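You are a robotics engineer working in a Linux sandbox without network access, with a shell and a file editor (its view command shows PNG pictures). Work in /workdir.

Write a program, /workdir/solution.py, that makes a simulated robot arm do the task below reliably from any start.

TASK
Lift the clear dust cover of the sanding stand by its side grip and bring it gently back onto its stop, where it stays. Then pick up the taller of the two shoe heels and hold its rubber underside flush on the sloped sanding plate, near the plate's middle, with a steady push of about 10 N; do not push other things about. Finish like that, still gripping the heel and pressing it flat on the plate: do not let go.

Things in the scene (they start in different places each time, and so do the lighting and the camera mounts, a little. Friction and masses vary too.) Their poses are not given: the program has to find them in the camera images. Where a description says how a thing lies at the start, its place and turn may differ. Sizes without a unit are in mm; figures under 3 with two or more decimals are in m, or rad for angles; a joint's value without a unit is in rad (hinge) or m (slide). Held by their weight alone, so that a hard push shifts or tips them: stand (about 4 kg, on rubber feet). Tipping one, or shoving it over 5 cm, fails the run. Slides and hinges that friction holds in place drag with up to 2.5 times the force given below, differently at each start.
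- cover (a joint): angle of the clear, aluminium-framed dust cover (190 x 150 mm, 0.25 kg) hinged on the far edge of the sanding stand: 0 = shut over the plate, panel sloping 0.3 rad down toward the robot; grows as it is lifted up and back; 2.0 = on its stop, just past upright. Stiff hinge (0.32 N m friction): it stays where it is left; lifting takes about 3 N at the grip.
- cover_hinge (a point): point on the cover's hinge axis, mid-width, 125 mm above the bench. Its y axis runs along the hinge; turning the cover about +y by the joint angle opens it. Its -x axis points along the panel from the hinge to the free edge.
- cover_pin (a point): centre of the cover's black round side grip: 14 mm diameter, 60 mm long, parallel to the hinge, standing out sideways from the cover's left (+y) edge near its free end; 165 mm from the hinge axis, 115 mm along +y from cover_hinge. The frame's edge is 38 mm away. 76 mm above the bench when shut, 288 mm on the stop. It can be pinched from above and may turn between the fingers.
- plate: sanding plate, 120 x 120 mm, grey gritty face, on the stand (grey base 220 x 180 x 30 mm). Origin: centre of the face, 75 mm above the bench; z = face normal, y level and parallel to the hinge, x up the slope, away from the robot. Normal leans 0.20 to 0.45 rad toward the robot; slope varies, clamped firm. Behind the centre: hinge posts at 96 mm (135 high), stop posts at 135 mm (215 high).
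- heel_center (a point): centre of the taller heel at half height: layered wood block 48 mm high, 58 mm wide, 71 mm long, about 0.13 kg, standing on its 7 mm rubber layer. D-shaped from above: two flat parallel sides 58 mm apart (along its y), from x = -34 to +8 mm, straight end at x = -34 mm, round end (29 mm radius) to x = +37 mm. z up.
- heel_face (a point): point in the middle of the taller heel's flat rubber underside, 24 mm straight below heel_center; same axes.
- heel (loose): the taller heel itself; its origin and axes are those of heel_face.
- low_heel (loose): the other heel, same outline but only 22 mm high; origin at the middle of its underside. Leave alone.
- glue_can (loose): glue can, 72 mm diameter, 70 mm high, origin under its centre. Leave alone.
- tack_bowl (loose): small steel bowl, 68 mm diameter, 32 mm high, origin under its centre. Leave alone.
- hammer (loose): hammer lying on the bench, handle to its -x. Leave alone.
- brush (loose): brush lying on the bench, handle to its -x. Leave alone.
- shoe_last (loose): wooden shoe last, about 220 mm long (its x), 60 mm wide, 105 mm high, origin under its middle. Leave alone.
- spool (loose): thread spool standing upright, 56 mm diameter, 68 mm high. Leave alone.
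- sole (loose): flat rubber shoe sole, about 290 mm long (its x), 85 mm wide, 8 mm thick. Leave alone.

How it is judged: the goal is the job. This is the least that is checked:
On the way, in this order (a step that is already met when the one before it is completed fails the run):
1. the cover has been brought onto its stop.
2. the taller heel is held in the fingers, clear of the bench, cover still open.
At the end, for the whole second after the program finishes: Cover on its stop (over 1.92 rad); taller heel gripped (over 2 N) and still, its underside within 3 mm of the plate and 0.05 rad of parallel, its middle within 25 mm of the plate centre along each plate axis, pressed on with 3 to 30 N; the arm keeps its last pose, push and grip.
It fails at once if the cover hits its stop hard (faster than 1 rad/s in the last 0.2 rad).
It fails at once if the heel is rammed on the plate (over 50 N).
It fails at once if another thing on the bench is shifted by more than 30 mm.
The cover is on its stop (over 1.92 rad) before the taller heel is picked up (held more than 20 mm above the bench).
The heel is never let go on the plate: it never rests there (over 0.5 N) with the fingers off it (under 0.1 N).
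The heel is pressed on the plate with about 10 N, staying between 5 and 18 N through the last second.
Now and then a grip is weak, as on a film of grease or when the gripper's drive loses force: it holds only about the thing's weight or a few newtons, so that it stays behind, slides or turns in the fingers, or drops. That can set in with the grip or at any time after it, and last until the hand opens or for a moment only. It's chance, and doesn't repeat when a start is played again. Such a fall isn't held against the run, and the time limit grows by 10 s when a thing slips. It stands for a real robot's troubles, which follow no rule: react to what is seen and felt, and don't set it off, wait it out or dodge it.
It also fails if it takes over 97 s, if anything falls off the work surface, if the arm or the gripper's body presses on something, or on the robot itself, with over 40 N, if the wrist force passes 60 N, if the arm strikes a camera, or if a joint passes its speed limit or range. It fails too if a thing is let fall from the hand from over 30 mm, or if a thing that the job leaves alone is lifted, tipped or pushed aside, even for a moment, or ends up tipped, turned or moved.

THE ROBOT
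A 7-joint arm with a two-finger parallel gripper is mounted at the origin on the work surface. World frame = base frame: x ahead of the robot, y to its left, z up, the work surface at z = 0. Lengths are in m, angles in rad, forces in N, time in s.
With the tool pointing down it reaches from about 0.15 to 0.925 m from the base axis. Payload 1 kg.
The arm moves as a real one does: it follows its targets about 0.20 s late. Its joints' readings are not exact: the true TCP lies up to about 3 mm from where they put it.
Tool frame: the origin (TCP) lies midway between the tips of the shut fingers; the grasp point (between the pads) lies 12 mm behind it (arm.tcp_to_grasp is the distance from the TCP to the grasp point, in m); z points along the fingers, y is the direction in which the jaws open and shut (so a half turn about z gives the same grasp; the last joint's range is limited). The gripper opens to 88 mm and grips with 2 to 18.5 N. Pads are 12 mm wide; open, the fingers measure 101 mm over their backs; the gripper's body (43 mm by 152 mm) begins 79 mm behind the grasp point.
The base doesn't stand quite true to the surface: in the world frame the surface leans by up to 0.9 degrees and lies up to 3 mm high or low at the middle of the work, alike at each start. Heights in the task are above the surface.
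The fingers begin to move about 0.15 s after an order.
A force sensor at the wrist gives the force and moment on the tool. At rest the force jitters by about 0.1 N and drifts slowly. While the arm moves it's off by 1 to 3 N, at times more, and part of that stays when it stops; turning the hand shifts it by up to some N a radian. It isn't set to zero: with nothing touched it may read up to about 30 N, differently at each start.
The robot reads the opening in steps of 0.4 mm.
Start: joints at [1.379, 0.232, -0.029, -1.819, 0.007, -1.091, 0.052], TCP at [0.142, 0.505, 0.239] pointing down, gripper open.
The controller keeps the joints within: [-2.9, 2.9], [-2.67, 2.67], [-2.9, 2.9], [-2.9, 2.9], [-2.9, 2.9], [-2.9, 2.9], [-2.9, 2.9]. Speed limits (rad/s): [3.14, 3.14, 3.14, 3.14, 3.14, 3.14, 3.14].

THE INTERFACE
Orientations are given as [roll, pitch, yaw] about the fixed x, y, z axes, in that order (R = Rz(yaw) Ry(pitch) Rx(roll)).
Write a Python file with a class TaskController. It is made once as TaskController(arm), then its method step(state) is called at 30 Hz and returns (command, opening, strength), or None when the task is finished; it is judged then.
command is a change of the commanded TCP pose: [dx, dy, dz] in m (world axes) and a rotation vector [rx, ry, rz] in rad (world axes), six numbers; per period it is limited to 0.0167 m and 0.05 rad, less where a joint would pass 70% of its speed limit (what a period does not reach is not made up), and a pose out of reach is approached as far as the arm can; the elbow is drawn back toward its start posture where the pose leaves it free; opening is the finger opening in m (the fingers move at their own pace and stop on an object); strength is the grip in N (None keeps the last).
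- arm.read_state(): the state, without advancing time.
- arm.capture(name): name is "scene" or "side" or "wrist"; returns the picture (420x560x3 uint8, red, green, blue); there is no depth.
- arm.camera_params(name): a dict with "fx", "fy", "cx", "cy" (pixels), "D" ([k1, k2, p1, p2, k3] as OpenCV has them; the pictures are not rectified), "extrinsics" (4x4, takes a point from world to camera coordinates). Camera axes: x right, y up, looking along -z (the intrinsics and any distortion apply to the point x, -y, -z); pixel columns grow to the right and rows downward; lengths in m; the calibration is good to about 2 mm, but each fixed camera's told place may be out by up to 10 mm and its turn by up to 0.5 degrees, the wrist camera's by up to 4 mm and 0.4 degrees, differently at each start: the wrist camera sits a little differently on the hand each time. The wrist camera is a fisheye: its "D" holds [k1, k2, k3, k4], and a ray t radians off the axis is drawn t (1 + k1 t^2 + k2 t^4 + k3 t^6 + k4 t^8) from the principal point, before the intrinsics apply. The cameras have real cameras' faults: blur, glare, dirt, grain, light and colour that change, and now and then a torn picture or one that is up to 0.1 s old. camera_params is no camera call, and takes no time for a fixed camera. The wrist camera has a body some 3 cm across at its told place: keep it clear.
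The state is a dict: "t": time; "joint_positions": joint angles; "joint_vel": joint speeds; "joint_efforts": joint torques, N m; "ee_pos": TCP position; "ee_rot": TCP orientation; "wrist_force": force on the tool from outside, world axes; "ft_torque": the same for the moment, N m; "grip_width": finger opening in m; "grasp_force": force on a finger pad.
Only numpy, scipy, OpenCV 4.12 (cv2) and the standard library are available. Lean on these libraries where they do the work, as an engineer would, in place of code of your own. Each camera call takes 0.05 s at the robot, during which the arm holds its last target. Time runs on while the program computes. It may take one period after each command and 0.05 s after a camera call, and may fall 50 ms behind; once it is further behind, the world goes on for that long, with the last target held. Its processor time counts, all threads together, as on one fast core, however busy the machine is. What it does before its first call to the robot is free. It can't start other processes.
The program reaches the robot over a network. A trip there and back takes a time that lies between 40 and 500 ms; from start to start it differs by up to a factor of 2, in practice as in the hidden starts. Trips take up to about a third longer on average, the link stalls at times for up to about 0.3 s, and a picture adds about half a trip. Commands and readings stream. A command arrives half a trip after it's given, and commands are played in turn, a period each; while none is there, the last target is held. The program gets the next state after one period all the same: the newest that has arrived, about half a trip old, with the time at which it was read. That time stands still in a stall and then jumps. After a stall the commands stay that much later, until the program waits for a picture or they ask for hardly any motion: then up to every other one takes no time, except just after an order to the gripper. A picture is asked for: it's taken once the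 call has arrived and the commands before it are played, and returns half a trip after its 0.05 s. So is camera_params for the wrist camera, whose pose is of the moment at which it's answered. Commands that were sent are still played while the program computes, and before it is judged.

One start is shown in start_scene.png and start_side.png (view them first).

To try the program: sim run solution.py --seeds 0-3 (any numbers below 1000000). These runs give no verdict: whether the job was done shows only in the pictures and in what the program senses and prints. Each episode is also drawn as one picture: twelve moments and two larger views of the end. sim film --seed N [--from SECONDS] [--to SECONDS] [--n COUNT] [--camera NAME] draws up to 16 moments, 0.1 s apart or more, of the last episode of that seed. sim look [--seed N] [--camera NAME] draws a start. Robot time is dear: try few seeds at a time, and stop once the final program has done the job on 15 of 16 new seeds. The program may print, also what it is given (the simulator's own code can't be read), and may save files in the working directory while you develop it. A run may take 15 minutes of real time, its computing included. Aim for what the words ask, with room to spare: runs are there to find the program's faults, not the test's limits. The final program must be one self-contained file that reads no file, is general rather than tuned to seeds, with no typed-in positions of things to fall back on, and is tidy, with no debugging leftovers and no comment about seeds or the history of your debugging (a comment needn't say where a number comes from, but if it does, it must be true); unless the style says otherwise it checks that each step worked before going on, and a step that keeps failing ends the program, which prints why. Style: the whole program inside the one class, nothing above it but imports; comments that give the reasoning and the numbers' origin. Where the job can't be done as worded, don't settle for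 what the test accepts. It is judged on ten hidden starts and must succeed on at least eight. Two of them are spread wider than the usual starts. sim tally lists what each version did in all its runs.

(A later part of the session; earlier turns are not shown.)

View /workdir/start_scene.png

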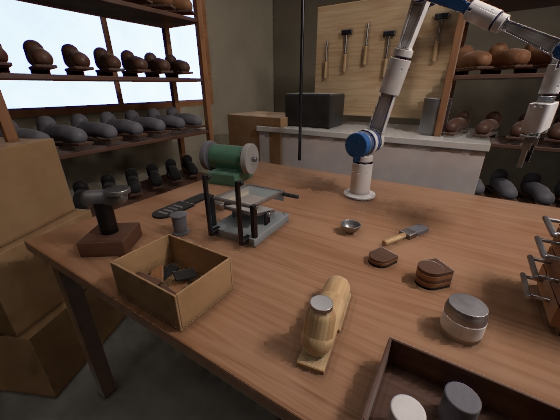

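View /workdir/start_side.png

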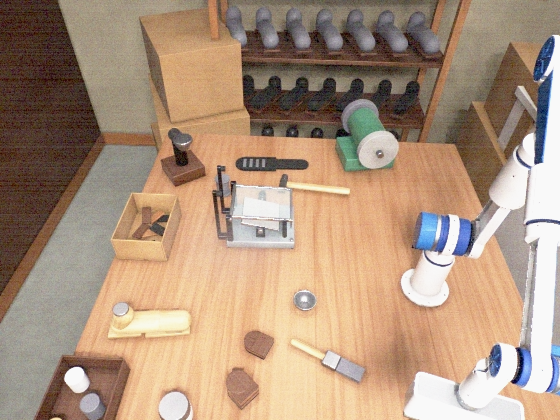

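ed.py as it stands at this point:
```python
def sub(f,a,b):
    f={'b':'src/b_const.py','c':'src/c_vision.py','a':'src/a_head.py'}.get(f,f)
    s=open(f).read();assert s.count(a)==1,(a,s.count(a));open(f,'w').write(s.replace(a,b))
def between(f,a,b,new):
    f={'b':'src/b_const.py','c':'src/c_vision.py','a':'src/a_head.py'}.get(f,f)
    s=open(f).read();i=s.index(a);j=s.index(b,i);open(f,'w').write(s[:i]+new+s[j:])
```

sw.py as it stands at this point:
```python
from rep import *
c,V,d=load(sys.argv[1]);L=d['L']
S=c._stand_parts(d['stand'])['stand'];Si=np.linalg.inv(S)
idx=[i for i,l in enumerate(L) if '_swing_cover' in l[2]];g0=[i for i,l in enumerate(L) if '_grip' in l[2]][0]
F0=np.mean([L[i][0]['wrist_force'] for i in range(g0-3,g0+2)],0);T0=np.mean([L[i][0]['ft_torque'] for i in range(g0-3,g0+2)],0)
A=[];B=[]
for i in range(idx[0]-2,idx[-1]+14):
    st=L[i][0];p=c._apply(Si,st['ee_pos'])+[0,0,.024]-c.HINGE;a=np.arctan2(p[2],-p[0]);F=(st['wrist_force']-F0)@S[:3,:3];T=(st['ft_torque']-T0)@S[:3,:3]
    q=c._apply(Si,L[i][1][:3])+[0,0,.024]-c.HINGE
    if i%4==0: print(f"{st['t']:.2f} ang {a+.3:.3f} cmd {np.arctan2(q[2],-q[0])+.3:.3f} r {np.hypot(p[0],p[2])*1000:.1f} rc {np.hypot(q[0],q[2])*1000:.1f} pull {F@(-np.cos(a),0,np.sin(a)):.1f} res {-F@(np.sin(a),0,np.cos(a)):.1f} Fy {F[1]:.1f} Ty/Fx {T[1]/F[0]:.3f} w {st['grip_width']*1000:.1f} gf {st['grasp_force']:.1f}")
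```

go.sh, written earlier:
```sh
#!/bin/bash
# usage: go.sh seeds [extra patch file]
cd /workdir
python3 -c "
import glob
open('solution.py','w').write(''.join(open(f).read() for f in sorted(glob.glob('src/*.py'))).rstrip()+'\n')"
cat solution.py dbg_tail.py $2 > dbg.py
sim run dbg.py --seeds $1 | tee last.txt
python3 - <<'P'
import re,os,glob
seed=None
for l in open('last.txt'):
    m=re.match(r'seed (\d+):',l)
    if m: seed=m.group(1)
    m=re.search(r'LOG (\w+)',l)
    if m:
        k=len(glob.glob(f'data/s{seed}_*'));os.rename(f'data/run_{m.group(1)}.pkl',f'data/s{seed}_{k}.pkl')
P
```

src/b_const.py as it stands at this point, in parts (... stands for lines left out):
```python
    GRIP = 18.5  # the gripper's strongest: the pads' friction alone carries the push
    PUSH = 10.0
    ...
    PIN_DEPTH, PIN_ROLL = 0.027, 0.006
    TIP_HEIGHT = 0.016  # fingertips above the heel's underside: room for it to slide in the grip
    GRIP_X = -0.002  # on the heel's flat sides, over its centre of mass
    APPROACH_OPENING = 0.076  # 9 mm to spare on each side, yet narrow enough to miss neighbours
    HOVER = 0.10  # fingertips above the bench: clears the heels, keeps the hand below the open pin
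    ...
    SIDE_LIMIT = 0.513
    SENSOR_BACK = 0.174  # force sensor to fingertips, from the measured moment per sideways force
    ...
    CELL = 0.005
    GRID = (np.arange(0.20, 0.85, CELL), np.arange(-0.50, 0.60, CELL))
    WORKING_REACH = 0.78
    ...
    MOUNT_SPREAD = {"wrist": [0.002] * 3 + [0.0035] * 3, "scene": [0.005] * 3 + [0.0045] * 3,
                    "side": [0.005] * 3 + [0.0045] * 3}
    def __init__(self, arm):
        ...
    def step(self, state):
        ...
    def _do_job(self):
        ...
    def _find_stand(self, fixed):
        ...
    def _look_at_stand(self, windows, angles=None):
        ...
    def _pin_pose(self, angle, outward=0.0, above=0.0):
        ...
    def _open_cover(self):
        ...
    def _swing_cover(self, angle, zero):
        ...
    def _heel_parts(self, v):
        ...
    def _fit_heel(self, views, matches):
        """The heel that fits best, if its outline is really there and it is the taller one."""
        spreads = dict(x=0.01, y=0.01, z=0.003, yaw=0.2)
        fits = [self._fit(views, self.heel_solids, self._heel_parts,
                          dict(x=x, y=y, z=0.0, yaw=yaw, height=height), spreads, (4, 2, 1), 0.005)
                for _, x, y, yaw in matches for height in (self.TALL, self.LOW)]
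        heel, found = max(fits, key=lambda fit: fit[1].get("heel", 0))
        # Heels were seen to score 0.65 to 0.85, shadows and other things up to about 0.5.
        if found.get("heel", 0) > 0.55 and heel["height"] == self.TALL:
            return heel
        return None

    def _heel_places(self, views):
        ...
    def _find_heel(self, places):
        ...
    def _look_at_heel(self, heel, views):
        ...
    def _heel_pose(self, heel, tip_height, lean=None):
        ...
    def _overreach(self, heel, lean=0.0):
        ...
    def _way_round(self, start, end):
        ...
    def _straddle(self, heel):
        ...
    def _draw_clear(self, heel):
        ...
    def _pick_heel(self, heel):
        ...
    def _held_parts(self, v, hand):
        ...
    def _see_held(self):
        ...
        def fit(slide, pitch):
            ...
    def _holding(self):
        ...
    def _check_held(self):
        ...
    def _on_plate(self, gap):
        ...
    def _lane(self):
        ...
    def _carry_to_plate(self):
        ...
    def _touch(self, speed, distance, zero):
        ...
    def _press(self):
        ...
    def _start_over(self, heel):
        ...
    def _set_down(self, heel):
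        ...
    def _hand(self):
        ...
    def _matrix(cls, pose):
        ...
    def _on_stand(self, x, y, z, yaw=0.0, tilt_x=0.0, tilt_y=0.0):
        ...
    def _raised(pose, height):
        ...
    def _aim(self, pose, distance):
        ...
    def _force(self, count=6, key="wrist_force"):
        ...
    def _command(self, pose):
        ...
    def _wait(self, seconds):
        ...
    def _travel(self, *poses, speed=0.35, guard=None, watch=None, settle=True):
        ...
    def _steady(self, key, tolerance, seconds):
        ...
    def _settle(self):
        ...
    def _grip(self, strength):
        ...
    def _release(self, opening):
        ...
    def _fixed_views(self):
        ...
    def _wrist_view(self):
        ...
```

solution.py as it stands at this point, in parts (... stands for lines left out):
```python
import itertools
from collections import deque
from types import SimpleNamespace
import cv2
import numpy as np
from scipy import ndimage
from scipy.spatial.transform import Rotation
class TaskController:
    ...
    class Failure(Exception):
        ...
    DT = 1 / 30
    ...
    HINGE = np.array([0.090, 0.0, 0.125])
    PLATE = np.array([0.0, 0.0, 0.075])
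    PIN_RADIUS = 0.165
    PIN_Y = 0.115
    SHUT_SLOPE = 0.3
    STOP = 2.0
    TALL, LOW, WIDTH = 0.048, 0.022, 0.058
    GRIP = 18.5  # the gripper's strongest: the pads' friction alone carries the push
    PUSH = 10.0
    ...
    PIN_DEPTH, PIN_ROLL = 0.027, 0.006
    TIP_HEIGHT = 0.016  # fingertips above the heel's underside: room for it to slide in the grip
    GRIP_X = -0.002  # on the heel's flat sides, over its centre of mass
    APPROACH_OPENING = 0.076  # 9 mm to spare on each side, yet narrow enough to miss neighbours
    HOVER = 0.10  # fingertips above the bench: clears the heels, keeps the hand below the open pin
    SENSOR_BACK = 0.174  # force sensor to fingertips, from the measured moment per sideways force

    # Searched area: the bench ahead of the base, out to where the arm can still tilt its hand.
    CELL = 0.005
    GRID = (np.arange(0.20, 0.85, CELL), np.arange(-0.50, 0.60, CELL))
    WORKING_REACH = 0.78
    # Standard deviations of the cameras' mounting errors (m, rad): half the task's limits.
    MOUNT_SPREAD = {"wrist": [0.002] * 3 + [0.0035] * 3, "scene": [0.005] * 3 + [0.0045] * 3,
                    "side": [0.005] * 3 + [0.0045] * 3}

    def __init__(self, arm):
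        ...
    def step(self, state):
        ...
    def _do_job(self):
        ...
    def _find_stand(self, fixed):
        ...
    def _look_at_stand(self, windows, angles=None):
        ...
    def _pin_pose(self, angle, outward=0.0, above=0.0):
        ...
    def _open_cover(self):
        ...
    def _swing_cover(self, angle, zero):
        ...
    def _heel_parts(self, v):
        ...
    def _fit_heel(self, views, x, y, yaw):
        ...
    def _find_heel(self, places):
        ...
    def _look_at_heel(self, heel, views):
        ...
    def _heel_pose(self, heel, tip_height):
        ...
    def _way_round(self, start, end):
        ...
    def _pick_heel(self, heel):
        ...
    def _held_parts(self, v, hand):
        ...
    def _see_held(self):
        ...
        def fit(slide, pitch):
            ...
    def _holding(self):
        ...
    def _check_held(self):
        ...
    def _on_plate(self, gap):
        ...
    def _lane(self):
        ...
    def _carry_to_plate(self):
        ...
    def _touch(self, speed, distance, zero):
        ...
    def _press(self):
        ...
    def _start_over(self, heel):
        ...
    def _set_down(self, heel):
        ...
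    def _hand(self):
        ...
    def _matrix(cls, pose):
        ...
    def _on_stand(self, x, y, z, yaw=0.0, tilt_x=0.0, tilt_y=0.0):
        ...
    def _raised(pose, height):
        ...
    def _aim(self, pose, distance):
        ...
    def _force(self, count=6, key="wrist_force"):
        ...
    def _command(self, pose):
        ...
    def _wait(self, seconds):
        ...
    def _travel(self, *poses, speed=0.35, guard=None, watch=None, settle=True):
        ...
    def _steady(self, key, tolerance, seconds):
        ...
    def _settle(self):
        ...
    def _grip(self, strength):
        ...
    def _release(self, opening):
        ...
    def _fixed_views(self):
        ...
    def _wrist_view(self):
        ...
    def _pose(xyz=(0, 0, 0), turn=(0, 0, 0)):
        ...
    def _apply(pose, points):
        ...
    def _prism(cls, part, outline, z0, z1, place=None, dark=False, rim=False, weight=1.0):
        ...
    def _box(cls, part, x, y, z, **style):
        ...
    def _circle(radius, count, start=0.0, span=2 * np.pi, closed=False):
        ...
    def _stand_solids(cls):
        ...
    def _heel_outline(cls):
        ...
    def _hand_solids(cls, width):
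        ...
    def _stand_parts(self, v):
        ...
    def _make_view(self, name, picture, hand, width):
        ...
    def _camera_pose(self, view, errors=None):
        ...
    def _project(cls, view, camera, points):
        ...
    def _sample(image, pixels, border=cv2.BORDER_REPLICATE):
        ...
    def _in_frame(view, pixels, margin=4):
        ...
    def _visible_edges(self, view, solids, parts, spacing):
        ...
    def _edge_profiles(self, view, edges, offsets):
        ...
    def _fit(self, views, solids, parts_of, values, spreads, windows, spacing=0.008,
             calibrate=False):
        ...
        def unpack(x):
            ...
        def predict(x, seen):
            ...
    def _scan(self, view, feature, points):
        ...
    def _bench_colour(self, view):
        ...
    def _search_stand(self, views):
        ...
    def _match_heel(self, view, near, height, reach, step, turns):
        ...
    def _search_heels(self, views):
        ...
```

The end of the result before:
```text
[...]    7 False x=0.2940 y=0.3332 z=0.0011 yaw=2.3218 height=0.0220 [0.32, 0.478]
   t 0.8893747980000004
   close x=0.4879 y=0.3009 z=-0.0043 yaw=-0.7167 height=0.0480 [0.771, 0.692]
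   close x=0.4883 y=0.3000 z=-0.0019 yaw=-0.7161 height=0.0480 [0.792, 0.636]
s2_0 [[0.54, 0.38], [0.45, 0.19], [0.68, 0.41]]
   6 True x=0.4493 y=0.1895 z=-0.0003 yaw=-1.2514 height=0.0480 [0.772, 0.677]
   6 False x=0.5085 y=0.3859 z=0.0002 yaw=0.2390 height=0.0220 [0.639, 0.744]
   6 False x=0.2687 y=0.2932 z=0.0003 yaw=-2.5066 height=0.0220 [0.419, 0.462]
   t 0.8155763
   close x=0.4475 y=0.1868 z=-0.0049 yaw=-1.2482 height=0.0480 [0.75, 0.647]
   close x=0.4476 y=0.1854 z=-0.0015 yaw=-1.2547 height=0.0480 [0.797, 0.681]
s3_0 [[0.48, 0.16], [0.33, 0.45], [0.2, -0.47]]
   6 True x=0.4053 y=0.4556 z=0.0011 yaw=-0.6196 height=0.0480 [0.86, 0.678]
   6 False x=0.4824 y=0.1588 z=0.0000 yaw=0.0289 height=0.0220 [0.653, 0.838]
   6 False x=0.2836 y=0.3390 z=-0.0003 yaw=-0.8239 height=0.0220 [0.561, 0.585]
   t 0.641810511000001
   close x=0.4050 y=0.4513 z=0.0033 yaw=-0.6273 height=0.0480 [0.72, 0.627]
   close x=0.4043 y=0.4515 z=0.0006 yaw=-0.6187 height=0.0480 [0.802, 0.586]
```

```bash
cd /workdir; python3 - <<'E'
from ed import *
sub('b','GRID = (np.arange(0.20, 0.85, CELL), np.arange(-0.50, 0.60, CELL))','GRID = (np.arange(0.20, 0.85, CELL), np.arange(-0.50, SIDE_LIMIT, CELL))')
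sub('b','''        if found.get("heel", 0) > 0.55 and heel["height"] == self.TALL:
            return heel
        return None''','''        genuine = found.get("heel", 0) > 0.55 and heel["y"] < self.SIDE_LIMIT
        return heel if genuine and heel["height"] == self.TALL else None''')
sub('b','shadows and other things up to about 0.5','shadows and most other things less than 0.55')
E
./go.sh 3,168,177,122 ; python3 summ.py s3_1 s168_0 s177_0 s122_0
```

```text
seed 3: ran (69.48 s, 2.16 s of it while the program computed)
  peaks (forces smoothed over 0.04 s; joint_speed as a share of its limit): {'wrist_N': 12.38, 'joint_speed': 0.43}
  printed:
    Trying again: the heel moved in the fingers.
    Done: cover on its stop, heel pressed flush on the plate.
    LOG b9e843
seed 168: ran (57.76 s, 1.98 s of it while the program computed)
  peaks (forces smoothed over 0.04 s; joint_speed as a share of its limit): {'wrist_N': 13.74, 'joint_speed': 0.41}
  printed:
    Done: cover on its stop, heel pressed flush on the plate.
    LOG 1506d2
seed 177: ran (78.5 s, 2.34 s of it while the program computed)
  peaks (forces smoothed over 0.04 s; joint_speed as a share of its limit): {'wrist_N': 18.26, 'joint_speed': 0.49}
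  printed:
    Trying again: the heel moved in the fingers.
    Done: cover on its stop, heel pressed flush on the plate.
    LOG 3c223e
seed 122: stopped at 97.01 s: out of time (97.01 s, 4.09 s of it while the program computed)
  peaks (forces smoothed over 0.04 s; joint_speed as a share of its limit): {'wrist_N': 9.53, 'joint_speed': 0.52}
  printed:
    Trying again: the plate was not felt.
    Trying again: the heel moved in the fingers.
seed 3 drawn, picture: /workdir/pics/film_24_3.png
seed 122 drawn, picture: /workdir/pics/film_24_122.png
seed 168 drawn, picture: /workdir/pics/film_24_168.png
seed 177 drawn, picture: /workdir/pics/film_24_177.png
4 run
s3_1 T=68.0 stand [ 0.5314 -0.2778 -0.0017  0.03   -0.0033  0.01    0.1997  2.0095]
   fits a0.141 s0.212 0.59/0.72/0.52 | a0.142 s0.193 0.64/0.73/0.50 | a2.010 s0.200 0.66/0.72/0.61 | mount [ 0.9  2.1 -0.4 -3.   3.6  8.4]
   heel h48z1(0.405,0.456):0.87 h48z2(0.405,0.451):0.72 h48z2(0.404,0.444):0.45 h48z1(0.405,0.427):0.84 [x2.5 z16.0 p-0.01]:0.86 [x2.5 z30.7 p-0.01]:0.85 [x2.4 z31.0 p-0.01]:0.84 h48z1(0.406,0.428):0.83 [x2.7 z16.0 p-0.02]:0.86 [x2.8 z16.0 p-0.01]:0.85 [x2.9 z16.6 p-0.06]:0.79 [x2.4 z16.4 p-0.02]:0.76
   swing max 8.6 stop 11.2 end cmd angle 2.001   press 5.4s peak 13.5 F [ -1.5  -0.7 -10.2] off mm [-4. -1.] tool axis in plate [-0.0133 -0.0012] face [ 0.4 -1.   1.9] gf 18.5
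s168_0 T=56.3 stand [ 0.5063 -0.18   -0.0024  0.1213 -0.0024  0.0085  0.3271  2.0093]
   fits a0.118 s0.332 0.56/0.72/0.54 | a0.116 s0.322 0.59/0.72/0.52 | a2.009 s0.327 0.58/0.69/0.60 | mount [-1.2  1.9  0.6 -4.5  6.2 11.8]
   heel h22z-0(0.474,0.236):0.80 h48z-0(0.532,0.455):0.70 h48z-0(0.531,0.453):0.61 h48z0(0.533,0.450):0.36 h48z-2(0.530,0.424):0.70 [x-0.8 z15.5 p-0.08]:0.67 [x-0.8 z15.5 p-0.08]:0.68 [x-1.0 z15.6 p-0.08]:0.75 [x-0.9 z15.7 p-0.08]:0.76
   swing max 9.3 stop 11.3 end cmd angle 1.998   press 4.3s peak 14.8 F [-1.6 -2.1 -9.8] off mm [-0.  5.] tool axis in plate [-0.0124  0.0031] face [-0.1 -0.2  1.1] gf 18.5
s177_0 T=77.1 stand [ 0.4698 -0.2979 -0.0029  0.0125  0.0017 -0.0036  0.2781  2.0421]
   fits a0.173 s0.118 0.50/0.30/0.06 | a0.130 s0.130 0.54/0.29/0.08 | a2.042 s0.278 0.45/0.35/0.09 | mount [-0.8  2.   3.2 -4.4  2.8 18.1]
   heel h48z-0(0.384,0.475):0.84 h22z-1(0.356,0.458):0.33 h48z-3(0.384,0.475):0.66 h48z1(0.387,0.432):0.67 [x-1.2 z15.7 p-0.01]:0.72 [x-1.4 z30.4 p0.01]:0.73 [x-1.3 z30.6 p-0.00]:0.74 h48z1(0.386,0.434):0.63 [x0.5 z14.7 p-0.02]:0.76 [x0.4 z14.8 p-0.01]:0.74 [x0.4 z14.9 p-0.02]:0.74 [x0.4 z14.5 p0.00]:0.76
   swing max 19.9 stop 7.1 end cmd angle 2.042   press 11.5s peak 10.1 F [ -2.   -0.1 -10. ] off mm [ 2. -4.] tool axis in plate [-0.1261  0.0181] face [ 1.8 -1.5  2.6] gf 18.5
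Traceback (most recent call last):
  File "/workdir/summ.py", line 3, in <module>
    d=pickle.load(open(f'data/{tag}.pkl','rb'));L=d['L'];c=blank();N=d['notes'];s=d['stand']
                  ~~~~^^^^^^^^^^^^^^^^^^^^^^^^
FileNotFoundError: [Errno 2] No such file or directory: 'data/s122_0.pkl'
```

```bash
cd /workdir; python3 rep.py s177_0 | grep -v heel=; python3 sw.py s177_0 | awk 'NR%2==0'; sim film --seed 122 --from 20 --to 96 --n 16 --camera wrist
```

View /workdir/o0.png

View /workdir/pics/film_24_122.png

```text
0.1 _find_stand/_travel | 7.4 _open_cover/_travel | 11.5 _open_cover/_grip | 12.2 _open_cover/_swing_cover | 19.3 _open_cover/_release | 19.8 _open_cover/_travel | 21.6 _find_heel/_travel | 25.7 _find_heel/_look_at_heel/_travel | 28.2 _draw_clear/_straddle/_travel | 32.4 _draw_clear/_grip | 33.0 _draw_clear/_travel | 35.0 _draw_clear/_release | 35.4 _draw_clear/_travel | 36.4 _draw_clear/_start_over/_travel | 37.0 _draw_clear/_start_over/_look_at_heel/_travel | 38.2 _pick_heel/_straddle/_travel | 42.3 _pick_heel/_grip | 42.9 _pick_heel/_travel | 44.2 _start_over/_set_down/_travel | 45.8 _start_over/_set_down/_touch/_touch | 49.4 _start_over/_release | 49.8 _start_over/_travel | 50.5 _start_over/_look_at_heel/_travel | 51.3 _pick_heel/_straddle/_travel | 55.4 _pick_heel/_grip | 56.1 _pick_heel/_travel | 59.1 _carry_to_plate/_travel | 63.3 _press/_travel | 64.7 _press/_wait | 65.6 _press | 77.1 
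0.1 [0, 1] x=0.4612 y=-0.3080 yaw=0.0185 angle=0.0647 | cover=0.6687 stand=0.8302 plate=0.5158 
0.1 [0, 1] x=0.4609 y=-0.3084 yaw=0.0182 angle=0.0672 | cover=0.6676 stand=0.8289 plate=0.5176 
0.1 [0, 1] x=0.4602 y=-0.3117 yaw=0.0249 angle=0.4781 | cover=0.2355 stand=0.8312 plate=0.4952 
7.6 [2, 3] x=0.4679 y=-0.3022 z=-0.0015 lean_x=-0.0013 lean_y=-0.0013 yaw=0.0064 angle=0.1725 slope=0.1176 | cover=0.2993 stand=0.5020 plate=0.0573 [ 0.0001 -0.0024 -0.0002 -0.0031  0.0001  0.    ]
9.8 [2, 3, 4] x=0.4677 y=-0.3014 z=-0.0034 lean_x=-0.0051 lean_y=0.0004 yaw=0.0057 angle=0.1305 slope=0.1297 | cover=0.2946 stand=0.5396 plate=0.0836 [-0.001   0.0009 -0.0009 -0.0078 -0.0023  0.0039]
21.9 [2, 3, 4, 5] x=0.4698 y=-0.2979 z=-0.0029 lean_x=0.0017 lean_y=-0.0036 yaw=0.0125 angle=2.0421 slope=0.2781 | cover=0.3461 stand=0.4464 plate=0.0935 [-0.0008  0.002   0.0032 -0.0044  0.0028  0.0181]
12.31 ang 0.108 cmd 0.129 r 167.5 rc 166.6 pull 1.6 res -1.2 Fy 0.2 Ty/Fx -0.171 w 13.6 gf 12.0
12.57 ang 0.116 cmd 0.233 r 167.6 rc 166.1 pull 0.9 res 6.4 Fy -1.4 Ty/Fx -0.132 w 13.6 gf 12.0
12.83 ang 0.195 cmd 0.384 r 168.1 rc 165.6 pull 2.8 res 7.8 Fy -4.7 Ty/Fx -0.223 w 13.6 gf 12.0
13.10 ang 0.329 cmd 0.535 r 169.1 rc 165.4 pull 4.3 res 7.7 Fy -3.8 Ty/Fx -0.177 w 13.6 gf 12.0
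13.38 ang 0.475 cmd 0.687 r 170.5 rc 165.5 pull 5.8 res 6.3 Fy -2.0 Ty/Fx -0.170 w 13.6 gf 12.0
13.64 ang 0.614 cmd 0.838 r 171.9 rc 165.9 pull 6.4 res 7.0 Fy -0.3 Ty/Fx -0.187 w 13.6 gf 12.0
13.91 ang 0.759 cmd 0.988 r 171.5 rc 166.5 pull 5.6 res 7.1 Fy 1.0 Ty/Fx -0.200 w 13.6 gf 12.0
14.18 ang 0.905 cmd 1.138 r 171.2 rc 167.4 pull 8.0 res 6.6 Fy 1.0 Ty/Fx -0.173 w 13.6 gf 12.0
14.44 ang 1.058 cmd 1.286 r 171.7 rc 168.4 pull 7.6 res 6.8 Fy 2.5 Ty/Fx -0.188 w 13.6 gf 12.0
14.71 ang 1.211 cmd 1.432 r 172.7 rc 169.6 pull 10.0 res 6.8 Fy 2.2 Ty/Fx -0.185 w 13.6 gf 12.0
14.97 ang 1.358 cmd 1.578 r 174.3 rc 171.1 pull 14.0 res 6.6 Fy 3.6 Ty/Fx -0.190 w 13.6 gf 12.0
15.23 ang 1.515 cmd 1.722 r 177.2 rc 172.9 pull 17.5 res 6.8 Fy 4.8 Ty/Fx -0.194 w 13.6 gf 12.1
15.50 ang 1.665 cmd 1.836 r 178.8 rc 174.4 pull 9.5 res 7.0 Fy 0.5 Ty/Fx -0.184 w 13.6 gf 12.0
15.77 ang 1.790 cmd 1.901 r 180.1 rc 175.2 pull 8.5 res 6.1 Fy -0.9 Ty/Fx -0.196 w 13.6 gf 12.0
16.03 ang 1.869 cmd 1.939 r 181.1 rc 175.7 pull 6.6 res 5.6 Fy -0.8 Ty/Fx -0.209 w 13.6 gf 12.0
16.31 ang 1.915 cmd 1.960 r 181.5 rc 176.1 pull 5.6 res 5.8 Fy -2.1 Ty/Fx -0.202 w 13.6 gf 12.0
16.57 ang 1.940 cmd 1.973 r 181.9 rc 176.4 pull 4.8 res 5.7 Fy -2.5 Ty/Fx -0.198 w 13.6 gf 12.0
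16.83 ang 1.955 cmd 1.980 r 182.1 rc 176.6 pull 4.0 res 5.7 Fy -2.8 Ty/Fx -0.198 w 13.6 gf 12.0
17.10 ang 1.963 cmd 1.987 r 182.2 rc 176.8 pull 4.8 res 5.7 Fy -2.8 Ty/Fx -0.203 w 13.6 gf 12.0
17.37 ang 1.970 cmd 1.994 r 182.3 rc 176.9 pull 4.2 res 5.8 Fy -2.8 Ty/Fx -0.199 w 13.6 gf 12.0
17.63 ang 1.976 cmd 2.001 r 182.4 rc 177.1 pull 3.7 res 5.6 Fy -2.7 Ty/Fx -0.204 w 13.6 gf 12.0
17.90 ang 1.983 cmd 2.008 r 182.5 rc 177.2 pull 3.5 res 5.3 Fy -2.9 Ty/Fx -0.217 w 13.6 gf 12.0
18.17 ang 1.990 cmd 2.015 r 182.5 rc 177.4 pull 3.6 res 5.4 Fy -3.2 Ty/Fx -0.212 w 13.6 gf 12.0
18.43 ang 1.996 cmd 2.022 r 182.6 rc 177.5 pull 3.3 res 5.1 Fy -3.1 Ty/Fx -0.218 w 13.6 gf 12.0
18.70 ang 2.003 cmd 2.029 r 182.7 rc 177.6 pull 3.4 res 5.4 Fy -3.0 Ty/Fx -0.208 w 13.6 gf 12.0
18.97 ang 2.010 cmd 2.035 r 182.8 rc 177.7 pull 3.3 res 5.5 Fy -3.0 Ty/Fx -0.205 w 13.6 gf 12.0
19.23 ang 2.016 cmd 2.042 r 182.9 rc 177.8 pull 3.2 res 5.4 Fy -2.8 Ty/Fx -0.207 w 13.6 gf 12.0
19.51 ang 2.022 cmd 2.035 r 183.0 rc 177.8 pull 2.9 res 5.1 Fy -2.8 Ty/Fx -0.213 w 13.6 gf 12.0
picture: /workdir/pics/part_0_122.png
```

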